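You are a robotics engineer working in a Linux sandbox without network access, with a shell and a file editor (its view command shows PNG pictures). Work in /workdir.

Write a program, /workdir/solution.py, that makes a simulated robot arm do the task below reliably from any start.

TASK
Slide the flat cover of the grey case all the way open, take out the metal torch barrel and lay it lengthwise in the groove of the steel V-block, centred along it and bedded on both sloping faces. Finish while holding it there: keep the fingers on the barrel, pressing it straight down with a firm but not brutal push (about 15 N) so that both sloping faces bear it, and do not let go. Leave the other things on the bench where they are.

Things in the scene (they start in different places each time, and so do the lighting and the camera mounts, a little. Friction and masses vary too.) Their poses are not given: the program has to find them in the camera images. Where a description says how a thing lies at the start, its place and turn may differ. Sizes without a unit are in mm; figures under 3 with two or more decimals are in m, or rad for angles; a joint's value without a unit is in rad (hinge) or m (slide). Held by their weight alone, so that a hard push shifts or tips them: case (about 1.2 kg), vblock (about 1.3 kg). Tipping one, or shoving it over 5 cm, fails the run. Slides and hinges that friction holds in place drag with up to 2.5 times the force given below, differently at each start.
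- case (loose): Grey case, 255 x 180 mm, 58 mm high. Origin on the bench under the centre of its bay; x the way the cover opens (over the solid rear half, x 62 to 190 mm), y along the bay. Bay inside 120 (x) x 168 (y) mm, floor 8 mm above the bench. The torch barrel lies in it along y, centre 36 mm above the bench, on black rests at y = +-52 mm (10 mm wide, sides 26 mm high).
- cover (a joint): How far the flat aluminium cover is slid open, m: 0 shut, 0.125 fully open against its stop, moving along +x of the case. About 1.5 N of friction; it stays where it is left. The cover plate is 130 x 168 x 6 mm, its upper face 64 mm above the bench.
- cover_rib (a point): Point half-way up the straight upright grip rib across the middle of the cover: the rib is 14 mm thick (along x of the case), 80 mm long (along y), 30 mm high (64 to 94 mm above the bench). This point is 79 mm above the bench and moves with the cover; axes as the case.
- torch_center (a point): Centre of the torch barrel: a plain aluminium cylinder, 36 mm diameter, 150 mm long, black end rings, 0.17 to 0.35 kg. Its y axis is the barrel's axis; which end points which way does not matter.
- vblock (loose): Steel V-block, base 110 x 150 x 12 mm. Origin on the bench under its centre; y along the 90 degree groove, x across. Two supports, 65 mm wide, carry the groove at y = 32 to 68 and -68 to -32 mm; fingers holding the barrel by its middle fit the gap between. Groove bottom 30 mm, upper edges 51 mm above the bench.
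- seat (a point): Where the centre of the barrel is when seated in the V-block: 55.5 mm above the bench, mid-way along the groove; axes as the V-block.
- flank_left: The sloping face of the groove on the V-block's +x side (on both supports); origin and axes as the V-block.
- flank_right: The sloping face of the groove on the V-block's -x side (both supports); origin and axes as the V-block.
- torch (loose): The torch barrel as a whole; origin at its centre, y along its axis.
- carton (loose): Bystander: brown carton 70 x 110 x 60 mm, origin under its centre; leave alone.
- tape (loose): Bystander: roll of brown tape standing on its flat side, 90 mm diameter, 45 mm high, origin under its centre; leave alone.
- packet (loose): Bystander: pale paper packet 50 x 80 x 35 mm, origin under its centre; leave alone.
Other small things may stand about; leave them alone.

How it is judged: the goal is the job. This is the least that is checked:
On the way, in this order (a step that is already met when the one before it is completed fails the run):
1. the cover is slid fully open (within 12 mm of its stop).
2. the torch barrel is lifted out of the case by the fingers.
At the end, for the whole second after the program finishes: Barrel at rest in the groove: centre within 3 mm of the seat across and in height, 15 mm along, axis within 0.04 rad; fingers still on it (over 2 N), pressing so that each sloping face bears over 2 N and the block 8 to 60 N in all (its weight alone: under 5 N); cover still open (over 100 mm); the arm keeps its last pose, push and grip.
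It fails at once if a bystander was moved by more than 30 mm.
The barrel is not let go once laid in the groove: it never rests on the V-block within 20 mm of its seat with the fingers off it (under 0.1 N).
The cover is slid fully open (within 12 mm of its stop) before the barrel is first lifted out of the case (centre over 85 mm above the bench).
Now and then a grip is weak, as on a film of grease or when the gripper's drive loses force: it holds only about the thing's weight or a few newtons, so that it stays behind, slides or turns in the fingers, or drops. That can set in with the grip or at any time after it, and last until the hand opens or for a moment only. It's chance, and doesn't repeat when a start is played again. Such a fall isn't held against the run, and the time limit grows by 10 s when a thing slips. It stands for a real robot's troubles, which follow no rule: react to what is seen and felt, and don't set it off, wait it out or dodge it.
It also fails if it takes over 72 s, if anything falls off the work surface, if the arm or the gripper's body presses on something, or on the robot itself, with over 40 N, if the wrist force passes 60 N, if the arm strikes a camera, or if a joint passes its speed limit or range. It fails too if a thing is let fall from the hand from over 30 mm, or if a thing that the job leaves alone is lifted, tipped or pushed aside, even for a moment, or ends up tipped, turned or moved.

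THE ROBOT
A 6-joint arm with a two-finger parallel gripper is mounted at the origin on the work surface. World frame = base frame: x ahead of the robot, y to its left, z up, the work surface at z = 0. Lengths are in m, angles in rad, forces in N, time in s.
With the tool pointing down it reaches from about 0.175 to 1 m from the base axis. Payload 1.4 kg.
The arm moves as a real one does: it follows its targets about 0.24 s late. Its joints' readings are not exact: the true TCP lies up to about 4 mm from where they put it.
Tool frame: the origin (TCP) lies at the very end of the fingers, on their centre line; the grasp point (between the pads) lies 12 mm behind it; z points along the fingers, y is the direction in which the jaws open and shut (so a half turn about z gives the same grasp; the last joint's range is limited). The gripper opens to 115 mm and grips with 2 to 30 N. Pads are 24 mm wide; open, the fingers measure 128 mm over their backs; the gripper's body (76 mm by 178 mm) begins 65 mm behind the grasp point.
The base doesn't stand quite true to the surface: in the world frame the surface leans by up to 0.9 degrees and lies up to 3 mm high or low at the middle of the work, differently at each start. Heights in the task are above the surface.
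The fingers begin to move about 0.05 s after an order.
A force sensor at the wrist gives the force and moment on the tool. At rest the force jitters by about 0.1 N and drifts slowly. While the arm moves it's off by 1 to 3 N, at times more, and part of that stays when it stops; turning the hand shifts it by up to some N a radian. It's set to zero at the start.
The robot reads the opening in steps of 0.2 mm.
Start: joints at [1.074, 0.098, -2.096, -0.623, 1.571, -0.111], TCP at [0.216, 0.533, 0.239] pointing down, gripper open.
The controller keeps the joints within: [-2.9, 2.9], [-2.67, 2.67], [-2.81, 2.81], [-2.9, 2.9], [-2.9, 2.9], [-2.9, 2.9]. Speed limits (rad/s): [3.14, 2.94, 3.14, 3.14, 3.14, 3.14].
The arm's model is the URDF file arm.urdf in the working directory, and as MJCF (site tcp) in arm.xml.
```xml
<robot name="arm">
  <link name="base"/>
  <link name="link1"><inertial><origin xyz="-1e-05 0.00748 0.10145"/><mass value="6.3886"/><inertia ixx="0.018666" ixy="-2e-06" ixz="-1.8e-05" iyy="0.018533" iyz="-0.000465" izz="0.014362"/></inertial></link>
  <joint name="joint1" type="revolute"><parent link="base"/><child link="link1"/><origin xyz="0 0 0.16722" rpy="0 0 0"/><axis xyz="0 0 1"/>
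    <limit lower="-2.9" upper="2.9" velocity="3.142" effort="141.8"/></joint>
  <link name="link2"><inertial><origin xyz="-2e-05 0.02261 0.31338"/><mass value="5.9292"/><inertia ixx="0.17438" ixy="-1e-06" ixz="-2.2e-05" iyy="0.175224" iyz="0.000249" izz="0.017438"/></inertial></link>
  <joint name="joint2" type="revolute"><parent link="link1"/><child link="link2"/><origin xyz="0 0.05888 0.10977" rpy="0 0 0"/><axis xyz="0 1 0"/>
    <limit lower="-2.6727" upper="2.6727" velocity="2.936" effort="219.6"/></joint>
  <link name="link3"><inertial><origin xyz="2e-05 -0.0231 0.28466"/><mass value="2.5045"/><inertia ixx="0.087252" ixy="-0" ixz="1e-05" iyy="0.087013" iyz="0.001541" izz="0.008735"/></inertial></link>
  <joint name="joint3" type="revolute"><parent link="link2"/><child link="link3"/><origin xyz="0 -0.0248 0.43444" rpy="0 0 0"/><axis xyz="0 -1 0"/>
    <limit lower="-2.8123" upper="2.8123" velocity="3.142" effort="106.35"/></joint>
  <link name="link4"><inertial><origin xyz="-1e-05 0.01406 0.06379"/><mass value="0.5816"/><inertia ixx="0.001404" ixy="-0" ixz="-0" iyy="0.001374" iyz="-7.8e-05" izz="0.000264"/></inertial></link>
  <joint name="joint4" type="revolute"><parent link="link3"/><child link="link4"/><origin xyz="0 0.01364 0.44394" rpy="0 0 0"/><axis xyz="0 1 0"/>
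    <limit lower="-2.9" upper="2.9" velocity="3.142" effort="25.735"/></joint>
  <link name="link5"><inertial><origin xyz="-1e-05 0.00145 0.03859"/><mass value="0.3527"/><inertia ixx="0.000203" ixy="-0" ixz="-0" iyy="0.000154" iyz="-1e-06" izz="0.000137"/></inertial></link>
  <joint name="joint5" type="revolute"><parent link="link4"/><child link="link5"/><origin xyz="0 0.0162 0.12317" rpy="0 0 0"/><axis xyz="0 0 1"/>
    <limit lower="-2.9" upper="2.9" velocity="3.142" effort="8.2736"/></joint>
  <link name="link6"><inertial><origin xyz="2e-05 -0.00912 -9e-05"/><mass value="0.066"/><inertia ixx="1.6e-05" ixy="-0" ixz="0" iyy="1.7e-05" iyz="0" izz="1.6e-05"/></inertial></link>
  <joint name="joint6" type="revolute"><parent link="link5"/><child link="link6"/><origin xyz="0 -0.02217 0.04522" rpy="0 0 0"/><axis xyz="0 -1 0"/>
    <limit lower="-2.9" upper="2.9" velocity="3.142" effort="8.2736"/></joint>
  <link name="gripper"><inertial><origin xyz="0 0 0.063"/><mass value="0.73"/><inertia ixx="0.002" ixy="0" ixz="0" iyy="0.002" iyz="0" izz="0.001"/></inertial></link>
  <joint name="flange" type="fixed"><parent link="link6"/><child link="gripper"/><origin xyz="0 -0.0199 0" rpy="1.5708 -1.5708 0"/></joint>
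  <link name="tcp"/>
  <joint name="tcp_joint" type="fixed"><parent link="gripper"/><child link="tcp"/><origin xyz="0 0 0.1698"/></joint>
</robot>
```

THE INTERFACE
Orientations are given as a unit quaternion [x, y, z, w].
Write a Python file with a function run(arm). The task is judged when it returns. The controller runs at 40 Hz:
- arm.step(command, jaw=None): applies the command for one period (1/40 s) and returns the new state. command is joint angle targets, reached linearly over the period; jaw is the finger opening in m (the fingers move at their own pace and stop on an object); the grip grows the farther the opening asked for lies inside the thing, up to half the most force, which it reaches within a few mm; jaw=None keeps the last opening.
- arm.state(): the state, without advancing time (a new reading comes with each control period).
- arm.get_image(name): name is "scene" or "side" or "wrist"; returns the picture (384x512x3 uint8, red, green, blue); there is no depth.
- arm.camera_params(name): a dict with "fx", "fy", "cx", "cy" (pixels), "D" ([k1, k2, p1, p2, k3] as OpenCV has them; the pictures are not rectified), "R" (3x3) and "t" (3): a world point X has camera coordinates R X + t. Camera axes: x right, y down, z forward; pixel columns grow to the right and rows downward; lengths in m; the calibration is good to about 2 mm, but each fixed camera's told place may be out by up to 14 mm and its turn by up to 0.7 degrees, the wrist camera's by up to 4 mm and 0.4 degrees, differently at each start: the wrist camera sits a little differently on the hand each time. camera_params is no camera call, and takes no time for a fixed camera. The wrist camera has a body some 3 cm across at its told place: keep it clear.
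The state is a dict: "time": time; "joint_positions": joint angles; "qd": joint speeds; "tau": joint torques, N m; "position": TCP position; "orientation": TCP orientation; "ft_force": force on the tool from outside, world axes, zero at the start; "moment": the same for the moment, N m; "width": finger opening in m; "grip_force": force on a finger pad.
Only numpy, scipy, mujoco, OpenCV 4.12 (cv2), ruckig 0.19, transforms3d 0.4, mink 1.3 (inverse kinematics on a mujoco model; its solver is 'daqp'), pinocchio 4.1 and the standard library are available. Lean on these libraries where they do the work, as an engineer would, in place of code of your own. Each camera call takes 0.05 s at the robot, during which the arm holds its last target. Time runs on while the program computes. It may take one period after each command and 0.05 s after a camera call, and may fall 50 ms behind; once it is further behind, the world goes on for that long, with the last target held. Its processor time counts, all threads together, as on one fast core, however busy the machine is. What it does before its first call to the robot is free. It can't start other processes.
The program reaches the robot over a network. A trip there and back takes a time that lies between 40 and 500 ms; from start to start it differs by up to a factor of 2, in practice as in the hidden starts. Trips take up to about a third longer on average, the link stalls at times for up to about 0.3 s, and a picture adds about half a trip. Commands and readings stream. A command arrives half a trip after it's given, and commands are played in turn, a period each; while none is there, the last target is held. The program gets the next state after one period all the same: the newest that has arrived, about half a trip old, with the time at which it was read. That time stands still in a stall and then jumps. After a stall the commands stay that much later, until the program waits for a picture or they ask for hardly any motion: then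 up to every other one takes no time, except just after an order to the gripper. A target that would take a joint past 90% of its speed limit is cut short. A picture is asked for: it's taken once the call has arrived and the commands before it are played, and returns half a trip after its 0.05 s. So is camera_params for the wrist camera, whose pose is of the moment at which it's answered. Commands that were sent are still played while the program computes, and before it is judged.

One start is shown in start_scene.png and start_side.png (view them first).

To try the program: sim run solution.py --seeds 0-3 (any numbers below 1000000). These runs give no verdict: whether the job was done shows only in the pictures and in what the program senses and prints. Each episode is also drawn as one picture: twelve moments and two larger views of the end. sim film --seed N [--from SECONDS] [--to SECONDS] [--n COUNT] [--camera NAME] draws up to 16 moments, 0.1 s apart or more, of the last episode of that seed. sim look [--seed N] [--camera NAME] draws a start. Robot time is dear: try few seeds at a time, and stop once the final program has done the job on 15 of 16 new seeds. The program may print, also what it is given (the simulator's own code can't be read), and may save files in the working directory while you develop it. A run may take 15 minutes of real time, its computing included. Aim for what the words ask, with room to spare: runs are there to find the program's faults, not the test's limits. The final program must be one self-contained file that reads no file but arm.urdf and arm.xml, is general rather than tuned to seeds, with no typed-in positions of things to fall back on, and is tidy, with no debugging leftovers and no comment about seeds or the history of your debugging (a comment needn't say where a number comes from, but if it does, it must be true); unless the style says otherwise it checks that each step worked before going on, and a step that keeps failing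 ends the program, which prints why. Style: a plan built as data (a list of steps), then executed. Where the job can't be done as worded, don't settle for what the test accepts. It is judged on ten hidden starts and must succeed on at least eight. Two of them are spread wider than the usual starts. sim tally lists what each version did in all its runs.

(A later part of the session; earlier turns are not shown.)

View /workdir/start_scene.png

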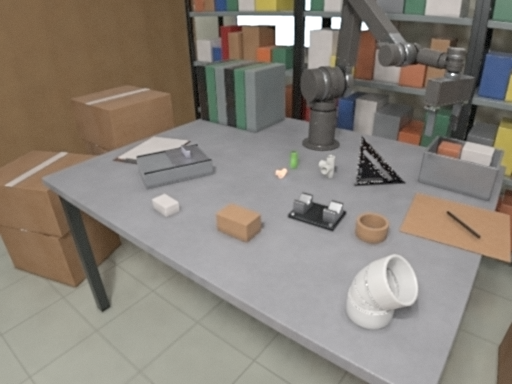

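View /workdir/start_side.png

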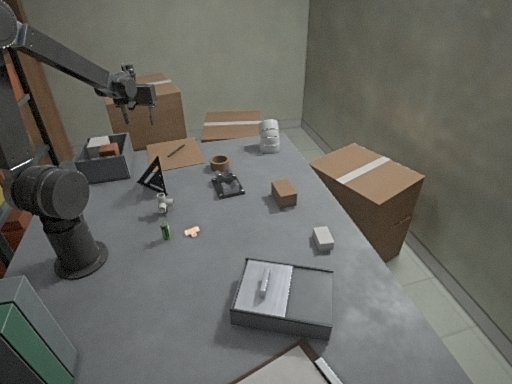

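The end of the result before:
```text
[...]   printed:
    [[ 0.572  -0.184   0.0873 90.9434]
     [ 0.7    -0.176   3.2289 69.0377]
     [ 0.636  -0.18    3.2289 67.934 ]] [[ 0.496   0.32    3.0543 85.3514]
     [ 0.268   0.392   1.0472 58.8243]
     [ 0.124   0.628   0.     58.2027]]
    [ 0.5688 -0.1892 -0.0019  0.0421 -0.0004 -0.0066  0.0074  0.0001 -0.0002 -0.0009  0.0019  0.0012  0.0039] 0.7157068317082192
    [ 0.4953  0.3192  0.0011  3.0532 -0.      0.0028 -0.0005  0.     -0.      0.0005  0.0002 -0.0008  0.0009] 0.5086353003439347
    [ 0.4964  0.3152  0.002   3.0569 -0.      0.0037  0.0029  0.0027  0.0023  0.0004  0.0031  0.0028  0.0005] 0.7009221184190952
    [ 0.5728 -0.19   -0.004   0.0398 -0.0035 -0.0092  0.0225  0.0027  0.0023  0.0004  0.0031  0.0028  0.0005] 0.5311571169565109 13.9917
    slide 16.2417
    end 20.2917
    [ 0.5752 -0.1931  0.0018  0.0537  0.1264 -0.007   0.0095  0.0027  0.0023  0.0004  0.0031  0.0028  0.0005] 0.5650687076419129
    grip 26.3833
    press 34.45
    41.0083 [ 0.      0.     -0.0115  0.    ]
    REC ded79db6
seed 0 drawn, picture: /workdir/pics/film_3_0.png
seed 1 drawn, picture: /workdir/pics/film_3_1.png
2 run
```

```bash
cd /workdir; cat > dev/show.py <<'E'
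import sys,pickle,cv2,numpy as np
cam,pics,log=pickle.load(open(f'dev/rec_{sys.argv[1]}.pkl','rb'))
idx=[int(a) for a in sys.argv[2:]] or range(len(pics))
ims=[]
for i in idx:
    im=pics[i][1][...,::-1].copy(); cv2.putText(im,f"{i} t={pics[i][2]['time']:.1f}",(4,14),0,.5,(0,255,255)); ims.append(im)
while len(ims)%4: ims.append(0*ims[0])
cv2.imwrite(f'dev/s_{sys.argv[1]}.png',np.vstack([np.hstack(ims[i:i+4]) for i in range(0,len(ims),4)]))
E
cat > dev/tr.py <<'E'
import sys,pickle,numpy as np,mujoco
from scipy.spatial.transform import Rotation as Rot
np.set_printoptions(precision=2,suppress=True,linewidth=200,floatmode='fixed',sign=' ')
m=mujoco.MjModel.from_xml_path('arm.xml'); d=mujoco.MjData(m)
cam,pics,log=pickle.load(open(f'dev/rec_{sys.argv[1]}.pkl','rb')); t0,t1,n=float(sys.argv[2]),float(sys.argv[3]),int(sys.argv[4])
L=[l for l in log if t0<=l[2]['time']<=t1]; R0=Rot.from_quat(L[0][2]['orientation']).as_matrix(); a=np.arctan2(R0[1,0],R0[0,0]); R0=Rot.from_euler('z',a).as_matrix(); p0=L[0][2]['position']*[1,1,0]
for i in range(0,len(L)-n+1,n):
    c,j,s=L[i]; d.qpos[:]=c; mujoco.mj_kinematics(m,d)
    F=np.mean([l[2]['ft_force'] for l in L[i:i+n]],0); M=np.mean([l[2]['moment'] for l in L[i:i+n]],0)
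    print(f"{s['time']:.2f}",'cmd',(d.site_xpos[0]-p0)@R0*1e3,'pos',(s['position']-p0)@R0*1e3,'F',F@R0,'M',M@R0,f"w {s['width']*1e3:.1f} g {s['grip_force']:.1f}")
E
python dev/show.py 9926a9c4; python dev/show.py ded79db6; python dev/tr.py 9926a9c4 15 20.5 6; echo; python dev/tr.py 9926a9c4 25.5 49 8
```

View /workdir/dev/s_9926a9c4.png

View /workdir/dev/s_ded79db6.png

```bash
cd /workdir; python dev/tr.py ded79db6 16 21 6; echo;  python dev/tr.py ded79db6 26 44 8
```

```text
15.01 cmd [ 0.43 -0.47 71.78] pos [  0.00   0.00  75.73] F [ 0.01  0.46 -0.01] M [ 0.00  0.00 -0.00] w 40.1 g 0.0
15.16 cmd [ 0.43 -0.47 71.78] pos [ 0.32 -0.49 73.29] F [-0.04  0.34  0.20] M [ 0.01  0.00  0.00] w 40.1 g 0.0
15.31 cmd [ 0.43 -0.47 71.78] pos [ 0.57 -0.94 73.17] F [-0.15  0.24  0.16] M [ 0.01  0.01  0.00] w 40.1 g 0.0
15.46 cmd [ 0.43 -0.47 71.78] pos [ 0.53 -0.76 72.57] F [-0.17  0.30  0.13] M [ 0.01  0.01  0.00] w 40.1 g 0.0
15.61 cmd [ 0.43 -0.47 71.78] pos [ 0.48 -0.59 72.10] F [-0.02 -0.01  0.04] M [ 0.00  0.00 -0.00] w 38.8 g 0.0
15.76 cmd [ 0.43 -0.47 71.78] pos [ 0.46 -0.53 71.92] F [ 0.04  0.01  0.05] M [ 0.00 -0.00 -0.00] w 22.3 g 0.0
15.91 cmd [ 0.44 -0.68 71.78] pos [ 0.45 -0.50 71.85] F [ 0.13  0.11  0.06] M [ 0.00  0.00 -0.00] w 20.1 g 0.0
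16.06 cmd [ 0.50 -8.06 71.78] pos [ 0.44 -0.48 71.79] F [ 0.02  0.19  0.05] M [ 0.01 -0.00 -0.00] w 19.9 g 0.0
16.21 cmd [  0.59 -17.35  71.78] pos [ 0.71 -1.73 71.51] F [-0.82  2.29  1.56] M [ 0.37  0.12  0.02] w 19.9 g 0.0
16.36 cmd [  0.67 -26.64  71.78] pos [ 0.89 -8.48 71.49] F [-1.15  4.07  2.34] M [ 0.65  0.13  0.02] w 19.9 g 1.8
16.51 cmd [  0.76 -35.93  71.78] pos [  0.88 -17.33  71.48] F [ 0.06  3.77  1.50] M [ 0.62  0.02  0.02] w 20.1 g 1.8
16.66 cmd [  0.85 -45.23  71.78] pos [  0.87 -24.94  71.48] F [ 0.97  4.07  1.15] M [ 0.63 -0.11  0.01] w 20.1 g 1.7
16.81 cmd [  0.93 -54.52  71.78] pos [  0.87 -32.09  71.48] F [ 0.42  3.49  0.07] M [ 0.62 -0.07  0.01] w 20.1 g 1.8
16.96 cmd [  1.02 -63.81  71.78] pos [  0.88 -40.97  71.48] F [ 0.07  3.73 -0.09] M [ 0.62 -0.05  0.01] w 20.1 g 1.8
17.11 cmd [  1.10 -73.10  71.78] pos [  0.88 -50.21  71.48] F [ 0.27  3.96 -0.73] M [ 0.62 -0.02  0.02] w 20.1 g 1.8
17.26 cmd [  1.19 -82.39  71.78] pos [  0.88 -59.43  71.48] F [-0.37  4.00 -1.73] M [ 0.60  0.05  0.02] w 20.1 g 1.8
17.41 cmd [  1.27 -91.68  71.78] pos [  0.89 -68.70  71.47] F [-0.51  3.90 -2.73] M [ 0.60  0.11  0.03] w 20.1 g 1.8
17.56 cmd [  1.33 -97.85  71.78] pos [  0.97 -77.99  71.47] F [ 0.41  4.10 -3.49] M [ 0.56  0.02  0.01] w 20.1 g 1.7
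17.71 cmd [  1.33 -98.48  71.78] pos [  1.14 -87.23  71.47] F [ 0.12  3.46 -3.30] M [ 0.48 -0.00 -0.00] w 20.1 g 1.6
17.86 cmd [  1.35 -99.72  71.78] pos [  1.34 -94.58  71.79] F [ 0.43  3.26 -2.63] M [ 0.49 -0.01 -0.01] w 19.9 g 1.4
18.01 cmd [   1.36 -100.96   71.78] pos [  1.33 -97.33  71.79] F [ 0.25  3.40 -2.50] M [ 0.52 -0.02 -0.01] w 19.9 g 1.5
18.16 cmd [   1.37 -102.20   71.78] pos [  1.33 -98.99  71.78] F [-0.12  3.54 -2.92] M [ 0.53  0.00 -0.01] w 19.9 g 1.6
18.31 cmd [   1.38 -103.44   71.78] pos [   1.35 -100.56   71.78] F [-0.14  3.40 -2.56] M [ 0.53  0.01 -0.01] w 19.9 g 1.6
18.46 cmd [   1.39 -104.68   71.78] pos [   1.37 -101.95   71.78] F [-0.08  3.51 -2.48] M [ 0.53  0.00 -0.01] w 19.9 g 1.6
18.61 cmd [   1.40 -105.92   71.78] pos [   1.38 -103.25   71.78] F [ 0.14  3.60 -2.73] M [ 0.54 -0.00 -0.01] w 19.9 g 1.6
18.76 cmd [   1.41 -106.89   71.78] pos [   1.39 -104.51   71.78] F [ 0.23  3.62 -2.69] M [ 0.53  0.00 -0.01] w 19.9 g 1.6
18.91 cmd [   1.41 -106.89   71.78] pos [   1.39 -105.75   71.78] F [-0.12  3.27 -2.82] M [ 0.52  0.01 -0.01] w 19.9 g 1.6
19.06 cmd [   1.41 -106.89   71.78] pos [   1.40 -106.54   71.78] F [-0.10  3.31 -2.65] M [ 0.53  0.01 -0.01] w 19.9 g 1.6
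19.21 cmd [   1.41 -106.89   71.78] pos [   1.41 -106.74   71.78] F [ 0.02  3.40 -2.78] M [ 0.52  0.01 -0.01] w 19.9 g 1.6
19.36 cmd [   1.41 -106.89   71.78] pos [   1.40 -106.80   71.78] F [-0.02  3.41 -2.85] M [ 0.52  0.01 -0.01] w 19.9 g 1.6
19.51 cmd [   1.37 -102.86   71.78] pos [   1.40 -106.85   71.78] F [ 0.07  3.02 -2.68] M [ 0.48 -0.00 -0.01] w 19.9 g 1.6
19.66 cmd [  1.35 -99.89  71.78] pos [   1.39 -106.83   71.84] F [ 0.15  0.26 -0.08] M [ 0.02 -0.01 -0.01] w 19.9 g 0.4
19.81 cmd [  1.35 -99.89  71.78] pos [   0.89 -104.36   72.29] F [-0.08  0.32 -0.16] M [ 0.01  0.00  0.00] w 21.2 g 0.0
19.96 cmd [  1.35 -99.89  71.78] pos [   0.87 -101.32   72.06] F [ 0.17  0.16  0.10] M [ 0.01 -0.01  0.00] w 37.7 g 0.0
20.10 cmd [  1.35 -99.89  77.36] pos [   1.20 -100.69   72.04] F [ 0.20  0.11  0.04] M [ 0.00 -0.01 -0.00] w 39.9 g 0.0
20.26 cmd [  1.35 -99.89 101.30] pos [   1.29 -100.20   72.74] F [ 0.01  0.07 -0.54] M [-0.00  0.00  0.00] w 40.1 g 0.0

25.50 cmd [-0.04  0.11 26.53] pos [  0.00   0.00  27.52] F [ 0.07  0.13  0.26] M [ 0.01  0.00  0.00] w 70.1 g 0.0
25.86 cmd [-0.04  0.11 26.53] pos [-0.02  0.09 26.67] F [-0.15 -1.49  1.07] M [-0.30  0.03 -0.01] w 70.1 g 0.0
26.06 cmd [-0.04  0.11 26.53] pos [ 0.37 -1.69 27.65] F [ 0.13 -2.72  2.02] M [-0.50 -0.01 -0.01] w 52.9 g 1.8
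26.26 cmd [-0.04  0.11 26.53] pos [ 0.54 -1.10 27.30] F [ 1.16 -2.63  4.40] M [-0.53 -0.19  0.00] w 35.7 g 15.0
26.46 cmd [-0.04  0.11 26.53] pos [ 0.53 -1.06 27.29] F [ 1.61 -4.02  5.29] M [-0.80 -0.27 -0.00] w 35.7 g 15.0
26.66 cmd [-0.04  0.11 26.53] pos [ 0.51 -1.02 27.28] F [ 1.61 -4.18  5.55] M [-0.83 -0.27  0.00] w 35.7 g 15.0
27.22 cmd [-0.04  0.11 26.74] pos [ 0.51 -1.02 27.28] F [ 1.63 -4.17  5.55] M [-0.83 -0.27  0.00] w 35.7 g 15.0
27.42 cmd [-0.04  0.11 41.53] pos [ 0.49 -0.98 27.30] F [ 0.98 -2.98 -0.05] M [-0.59 -0.12  0.01] w 35.7 g 15.0
27.62 cmd [-0.04  0.11 61.53] pos [-0.97  3.33 31.72] F [ 0.29  0.50 -2.62] M [ 0.01 -0.02 -0.00] w 35.7 g 15.0
27.82 cmd [-0.04  0.11 81.53] pos [-0.24  1.15 51.74] F [-0.04  0.06 -2.39] M [-0.01 -0.03 -0.00] w 35.7 g 15.0
28.02 cmd [ -0.04   0.11 101.53] pos [-0.13  0.84 71.50] F [ 0.40 -0.11 -2.44] M [-0.00 -0.02 -0.00] w 35.7 g 15.0
28.22 cmd [ -0.04   0.11 121.53] pos [-0.48  1.85 90.70] F [ 0.29  0.58 -2.51] M [-0.00 -0.02 -0.00] w 35.7 g 15.0
28.42 cmd [ -0.04   0.11 134.48] pos [ -0.45   1.77 110.65] F [-0.26  1.02 -1.87] M [-0.01 -0.01 -0.00] w 35.7 g 15.0
28.42 cmd [ -0.04   0.11 134.53] pos [ -0.45   1.77 110.65] F [ 0.17  0.48 -2.05] M [-0.01 -0.02 -0.00] w 35.7 g 15.0
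28.82 cmd [ -0.04   0.11 134.53] pos [ -0.15   0.61 132.31] F [ 0.33  0.27 -2.44] M [ 0.00 -0.03 -0.00] w 35.7 g 15.0
29.02 cmd [ -0.04   0.11 134.53] pos [ -0.19   0.65 133.16] F [ 0.16  0.15 -2.37] M [ 0.00 -0.02  0.00] w 35.7 g 15.0
29.37 cmd [ -1.81  -0.60 134.51] pos [ -0.05   0.22 134.32] F [ 0.33  0.34 -2.51] M [ 0.01 -0.02 -0.00] w 35.7 g 15.0
29.57 cmd [-23.28  -9.23 134.25] pos [ -0.72  -0.19 134.50] F [ 0.97  0.60 -2.94] M [ 0.02 -0.07  0.00] w 35.7 g 15.0
29.77 cmd [-59.84 -23.92 133.80] pos [-13.27  -6.10 134.87] F [ 1.41  0.28 -2.73] M [ 0.01 -0.05  0.00] w 35.7 g 15.0
29.97 cmd [-96.82 -38.79 133.35] pos [-42.29 -17.83 134.59] F [ 0.29  0.08 -2.22] M [-0.02 -0.02 -0.00] w 35.7 g 15.0
30.15 cmd [-133.81  -53.65  132.90] pos [-74.58 -30.39 134.34] F [-0.32  0.75 -2.08] M [-0.02 -0.02 -0.01] w 35.7 g 15.0
30.37 cmd [-170.80  -68.52  132.45] pos [-111.57  -45.51  133.95] F [-0.06 -0.77 -2.48] M [-0.04  0.00 -0.00] w 35.7 g 15.0
30.56 cmd [-207.79  -83.38  132.01] pos [-130.84  -52.70  133.67] F [-0.01  0.34 -2.45] M [-0.03 -0.02 -0.00] w 35.7 g 15.0
30.77 cmd [-244.77  -98.25  131.56] pos [-162.08  -65.92  133.70] F [-0.11 -0.07 -2.00] M [-0.04  0.01 -0.00] w 35.7 g 15.0
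30.97 cmd [-277.76 -111.51  131.16] pos [-197.62  -80.36  133.21] F [-0.56 -0.11 -1.99] M [-0.04  0.03 -0.01] w 35.7 g 15.0
31.17 cmd [-288.45 -115.81  131.03] pos [-234.26  -95.14  132.78] F [-0.31 -0.49 -2.64] M [-0.05  0.07 -0.01] w 35.7 g 15.0
31.37 cmd [-288.50 -115.83  131.03] pos [-266.96 -108.27  132.34] F [-1.47 -0.09 -1.87] M [-0.05  0.09 -0.01] w 35.7 g 15.0
31.57 cmd [-288.50 -115.83  131.03] pos [-283.32 -114.31  131.88] F [-0.82 -0.27 -2.16] M [-0.03  0.07 -0.01] w 35.7 g 15.0
31.76 cmd [-288.50 -115.83  131.03] pos [-287.09 -115.38  131.58] F [-0.62 -0.49 -2.11] M [-0.03  0.06 -0.02] w 35.7 g 15.0
31.82 cmd [-288.50 -115.83  131.03] pos [-287.46 -115.48  131.47] F [-0.71 -0.43 -2.18] M [-0.03  0.06 -0.01] w 35.7 g 15.0
32.40 cmd [-288.50 -115.83  125.82] pos [-288.46 -115.81  131.04] F [-0.69 -0.31 -2.00] M [-0.03  0.06 -0.01] w 35.7 g 15.0
32.60 cmd [-288.50 -115.83  106.03] pos [-288.71 -116.65  129.31] F [-0.96 -0.66 -1.32] M [-0.04  0.06 -0.01] w 35.7 g 15.0
32.80 cmd [-288.50 -115.83   86.03] pos [-288.63 -116.35  114.57] F [-1.09 -0.52 -2.28] M [-0.03  0.06 -0.01] w 35.7 g 15.0
33.00 cmd [-288.50 -115.83   66.03] pos [-288.46 -115.75   94.85] F [-0.56 -0.55 -2.10] M [-0.04  0.06 -0.01] w 35.7 g 15.0
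33.20 cmd [-288.50 -115.83   51.23] pos [-288.54 -116.05   75.68] F [-0.53 -1.01 -2.20] M [-0.04  0.06 -0.01] w 35.7 g 15.0
33.40 cmd [-288.50 -115.83   51.03] pos [-288.47 -115.42   57.82] F [-0.71 -0.18 -2.50] M [-0.03  0.06 -0.01] w 35.7 g 15.0
33.60 cmd [-288.50 -115.83   51.03] pos [-288.56 -115.72   52.65] F [-0.78 -0.44 -2.33] M [-0.02  0.06 -0.01] w 35.7 g 15.0
33.79 cmd [-288.50 -115.83   51.03] pos [-288.66 -116.13   52.24] F [-0.95 -0.46 -2.14] M [-0.03  0.06 -0.01] w 35.7 g 15.0
34.15 cmd [-288.50 -115.83   50.61] pos [-288.58 -115.85   51.18] F [-0.94 -0.36 -2.16] M [-0.03  0.06 -0.01] w 35.7 g 15.0
34.36 cmd [-288.50 -115.83   49.81] pos [-288.58 -115.82   50.88] F [-0.98 -0.44 -2.09] M [-0.04  0.06 -0.01] w 35.7 g 15.0
34.56 cmd [-288.50 -115.83   49.01] pos [-288.55 -115.74   50.12] F [-0.93 -0.35 -1.96] M [-0.03  0.06 -0.01] w 35.7 g 15.0
34.76 cmd [-288.50 -115.83   48.21] pos [-288.54 -115.68   49.30] F [-0.75 -0.44 -1.98] M [-0.04  0.06 -0.01] w 35.7 g 15.0
34.96 cmd [-288.50 -115.83   47.41] pos [-288.53 -115.64   48.50] F [-0.89 -0.58 -2.25] M [-0.03  0.06 -0.01] w 35.7 g 15.0
35.16 cmd [-288.50 -115.83   46.61] pos [-288.51 -115.58   47.67] F [-0.92 -0.38 -2.16] M [-0.03  0.06 -0.01] w 35.7 g 15.0
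35.36 cmd [-288.50 -115.83   45.81] pos [-288.55 -115.72   46.95] F [-1.23 -0.18 -1.77] M [ 0.02  0.07  0.01] w 35.7 g 15.0
35.55 cmd [-288.50 -115.83   45.01] pos [-288.59 -115.84   46.29] F [-1.95  0.68 -0.24] M [ 0.22  0.11  0.07] w 35.7 g 15.0
35.76 cmd [-288.50 -115.83   44.21] pos [-288.67 -115.90   45.58] F [-2.46  2.91  3.24] M [ 0.60  0.13  0.11] w 35.7 g 15.0
35.96 cmd [-288.50 -115.83   43.41] pos [-288.81 -116.10   45.08] F [-2.71  4.12  6.35] M [ 0.79  0.20  0.08] w 35.7 g 15.0
36.16 cmd [-288.50 -115.83   42.61] pos [-288.91 -116.40   44.56] F [-1.33  5.14  9.93] M [ 1.00 -0.03 -0.03] w 35.7 g 15.0
36.36 cmd [-288.50 -115.83   42.21] pos [-289.01 -116.97   44.38] F [-0.71  5.96 13.07] M [ 1.18 -0.14 -0.04] w 35.7 g 15.0
36.56 cmd [-288.50 -115.83   42.21] pos [-289.10 -117.49   44.29] F [-0.11  6.48 14.80] M [ 1.28 -0.21 -0.02] w 35.7 g 15.0
36.76 cmd [-288.50 -115.83   42.21] pos [-289.12 -117.61   44.29] F [  0.00   6.59  15.09] M [ 1.30 -0.23 -0.02] w 35.7 g 15.0
36.96 cmd [-288.50 -115.83   42.21] pos [-289.12 -117.63   44.29] F [  0.06   6.54  15.16] M [ 1.30 -0.23 -0.02] w 35.7 g 15.0
37.16 cmd [-288.50 -115.83   42.21] pos [-289.12 -117.64   44.29] F [  0.06   6.60  15.21] M [ 1.30 -0.24 -0.02] w 35.7 g 15.0
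37.36 cmd [-288.50 -115.83   42.21] pos [-289.12 -117.64   44.29] F [  0.04   6.58  15.21] M [ 1.30 -0.24 -0.02] w 35.7 g 15.0
37.56 cmd [-288.50 -115.83   42.21] pos [-289.12 -117.64   44.29] F [  0.03   6.60  15.22] M [ 1.30 -0.24 -0.02] w 35.7 g 15.0
37.76 cmd [-288.50 -115.83   42.21] pos [-289.12 -117.64   44.29] F [  0.00   6.62  15.18] M [ 1.30 -0.24 -0.02] w 35.7 g 15.0
37.96 cmd [-288.50 -115.83   42.21] pos [-289.12 -117.64   44.29] F [  0.02   6.60  15.20] M [ 1.30 -0.23 -0.02] w 35.7 g 15.0
38.16 cmd [-288.50 -115.83   42.21] pos [-289.13 -117.64   44.29] F [  0.01   6.56  15.18] M [ 1.30 -0.24 -0.02] w 35.7 g 15.0
38.36 cmd [-288.50 -115.83   42.21] pos [-289.12 -117.64   44.29] F [-0.00  6.58 15.23] M [ 1.30 -0.23 -0.02] w 35.7 g 15.0
38.56 cmd [-288.50 -115.83   42.21] pos [-289.13 -117.64   44.29] F [  0.03   6.59  15.25] M [ 1.30 -0.23 -0.02] w 35.7 g 15.0
38.76 cmd [-288.50 -115.83   42.21] pos [-289.12 -117.64   44.29] F [-0.00  6.58 15.23] M [ 1.30 -0.24 -0.02] w 35.7 g 15.0
38.96 cmd [-288.50 -115.83   42.21] pos [-289.12 -117.64   44.29] F [  0.05   6.53  15.23] M [ 1.30 -0.24 -0.02] w 35.7 g 15.0
39.16 cmd [-288.50 -115.83   42.21] pos [-289.12 -117.64   44.29] F [  0.05   6.60  15.23] M [ 1.30 -0.24 -0.02] w 35.7 g 15.0
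39.36 cmd [-288.50 -115.83   42.21] pos [-289.13 -117.64   44.29] F [  0.06   6.55  15.23] M [ 1.30 -0.24 -0.02] w 35.7 g 15.0
39.56 cmd [-288.50 -115.83   42.21] pos [-289.12 -117.64   44.29] F [  0.07   6.58  15.25] M [ 1.30 -0.24 -0.02] w 35.7 g 15.0
39.76 cmd [-288.50 -115.83   42.21] pos [-289.12 -117.64   44.29] F [  0.05   6.59  15.21] M [ 1.30 -0.24 -0.02] w 35.7 g 15.0
40.12 cmd [-288.03 -116.71   42.21] pos [-289.12 -117.64   44.29] F [-0.46  6.61 14.57] M [ 1.30 -0.15 -0.01] w 35.7 g 15.0
40.32 cmd [-288.03 -116.71   42.21] pos [-289.12 -118.22   44.30] F [-1.23  6.27 13.80] M [ 1.26 -0.01  0.00] w 35.7 g 15.0
40.52 cmd [-288.03 -116.71   42.21] pos [-289.10 -118.49   44.30] F [-1.29  6.26 13.66] M [ 1.25  0.01  0.00] w 35.7 g 15.0
40.71 cmd [-288.03 -116.71   42.21] pos [-289.10 -118.53   44.30] F [-1.26  6.30 13.64] M [ 1.25  0.01  0.01] w 35.7 g 15.0
40.92 cmd [-288.03 -116.71   42.21] pos [-289.10 -118.55   44.30] F [-1.30  6.30 13.67] M [ 1.26  0.02  0.01] w 35.7 g 15.0
41.12 cmd [-288.05 -116.68   42.21] pos [-289.10 -118.55   44.30] F [-1.29  6.33 13.63] M [ 1.26  0.01  0.01] w 35.7 g 15.0
41.32 cmd [-288.95 -115.00   42.21] pos [-289.10 -118.55   44.30] F [-1.38  5.80 13.47] M [ 1.16  0.04 -0.00] w 35.7 g 15.0
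41.52 cmd [-288.97 -114.94   42.21] pos [-289.10 -118.53   44.31] F [-1.40  1.11  9.60] M [ 0.32  0.04 -0.04] w 35.7 g 15.0
41.72 cmd [-288.97 -114.94   42.21] pos [-289.11 -118.51   44.34] F [-1.15 -0.91  7.56] M [-0.06  0.01 -0.05] w 35.7 g 15.0
41.92 cmd [-288.97 -114.94   42.21] pos [-289.11 -118.51   44.34] F [-1.13 -1.46  7.11] M [-0.14  0.00 -0.06] w 35.7 g 15.0
42.12 cmd [-288.97 -114.94   42.21] pos [-289.11 -118.51   44.34] F [-1.12 -1.53  7.00] M [-0.16 -0.00 -0.06] w 35.7 g 15.0
42.32 cmd [-288.97 -114.94   42.21] pos [-289.11 -118.51   44.34] F [-1.16 -1.56  7.01] M [-0.16  0.00 -0.06] w 35.7 g 15.0
42.52 cmd [-288.50 -115.82   42.21] pos [-289.11 -118.51   44.34] F [-1.15 -1.53  6.98] M [-0.16 -0.00 -0.06] w 35.7 g 15.0
42.72 cmd [-288.50 -115.83   42.21] pos [-289.11 -118.51   44.34] F [-1.09 -1.27  7.01] M [-0.11 -0.01 -0.05] w 35.7 g 15.0
42.92 cmd [-288.50 -115.83   42.21] pos [-289.11 -118.51   44.34] F [-0.95 -0.55  7.10] M [ 0.01 -0.04 -0.03] w 35.7 g 15.0
43.12 cmd [-288.50 -115.83   42.21] pos [-289.11 -118.51   44.34] F [-0.90 -0.41  7.14] M [ 0.04 -0.04 -0.03] w 35.7 g 15.0
43.32 cmd [-288.50 -115.83   42.21] pos [-289.11 -118.52   44.34] F [-0.89 -0.38  7.09] M [ 0.05 -0.04 -0.03] w 35.7 g 15.0
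43.52 cmd [-288.50 -115.83   42.21] pos [-289.11 -118.52   44.34] F [-0.88 -0.39  7.15] M [ 0.04 -0.04 -0.03] w 35.7 g 15.0
43.72 cmd [-288.50 -115.83   42.21] pos [-289.11 -118.52   44.34] F [-0.91 -0.44  7.11] M [ 0.04 -0.05 -0.12] w 35.7 g 15.0
43.88 cmd [-288.50 -115.83   42.21] pos [-289.11 -118.52   44.34] F [-1.00 -0.55  7.12] M [ 0.04 -0.06 -0.26] w 35.7 g 15.0
44.12 cmd [-288.50 -115.83   42.21] pos [-289.10 -118.51   44.34] F [-0.93 -0.41  7.19] M [ 0.06 -0.07 -0.26] w 35.7 g 15.0
44.32 cmd [-288.50 -115.83   42.21] pos [-289.10 -118.51   44.34] F [-0.96 -0.36  7.19] M [ 0.06 -0.07 -0.26] w 35.7 g 15.0
44.52 cmd [-288.50 -115.83   42.21] pos [-289.10 -118.51   44.34] F [-0.94 -0.41  7.21] M [ 0.06 -0.07 -0.26] w 35.7 g 15.0
44.72 cmd [-288.50 -115.83   42.21] pos [-289.10 -118.51   44.34] F [-0.95 -0.35  7.21] M [ 0.06 -0.07 -0.26] w 35.7 g 15.0
44.91 cmd [-288.50 -115.83   42.21] pos [-289.10 -118.51   44.34] F [-1.16 -0.32  7.33] M [ 0.08 -0.05 -0.11] w 35.7 g 15.0
45.12 cmd [-288.50 -115.83   42.21] pos [-289.11 -118.51   44.34] F [-1.33 -0.15  7.37] M [ 0.10 -0.04  0.25] w 35.7 g 15.0
45.32 cmd [-288.50 -115.83   42.21] pos [-289.10 -118.51   44.34] F [-1.18 -0.17  7.32] M [ 0.10 -0.05  0.24] w 35.7 g 15.0
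45.52 cmd [-288.50 -115.83   42.21] pos [-289.09 -118.51   44.34] F [-1.25 -0.16  7.33] M [ 0.10 -0.06  0.24] w 35.7 g 15.0
45.72 cmd [-288.50 -115.83   42.21] pos [-289.09 -118.51   44.34] F [-1.13 -0.15  7.37] M [ 0.10 -0.06  0.24] w 35.7 g 15.0
45.92 cmd [-288.50 -115.83   42.21] pos [-289.10 -118.51   44.34] F [-1.13 -0.15  7.34] M [ 0.10 -0.06  0.25] w 35.7 g 15.0
46.12 cmd [-288.50 -115.83   42.21] pos [-289.10 -118.51   44.34] F [-1.15 -0.19  7.36] M [ 0.09 -0.06  0.21] w 35.7 g 15.0
46.32 cmd [-288.50 -115.83   42.21] pos [-289.09 -118.51   44.34] F [-1.04 -0.22  7.11] M [ 0.06 -0.07 -0.10] w 35.7 g 15.0
46.52 cmd [-288.50 -115.83   42.21] pos [-289.09 -118.52   44.34] F [-1.10 -0.26  7.15] M [ 0.04 -0.07 -0.26] w 35.7 g 15.0
46.72 cmd [-288.50 -115.83   42.21] pos [-289.09 -118.52   44.34] F [-1.10 -0.29  7.15] M [ 0.04 -0.08 -0.27] w 35.7 g 15.0
46.92 cmd [-288.50 -115.83   42.21] pos [-289.09 -118.52   44.34] F [-1.07 -0.30  7.15] M [ 0.04 -0.08 -0.28] w 35.7 g 15.0
```

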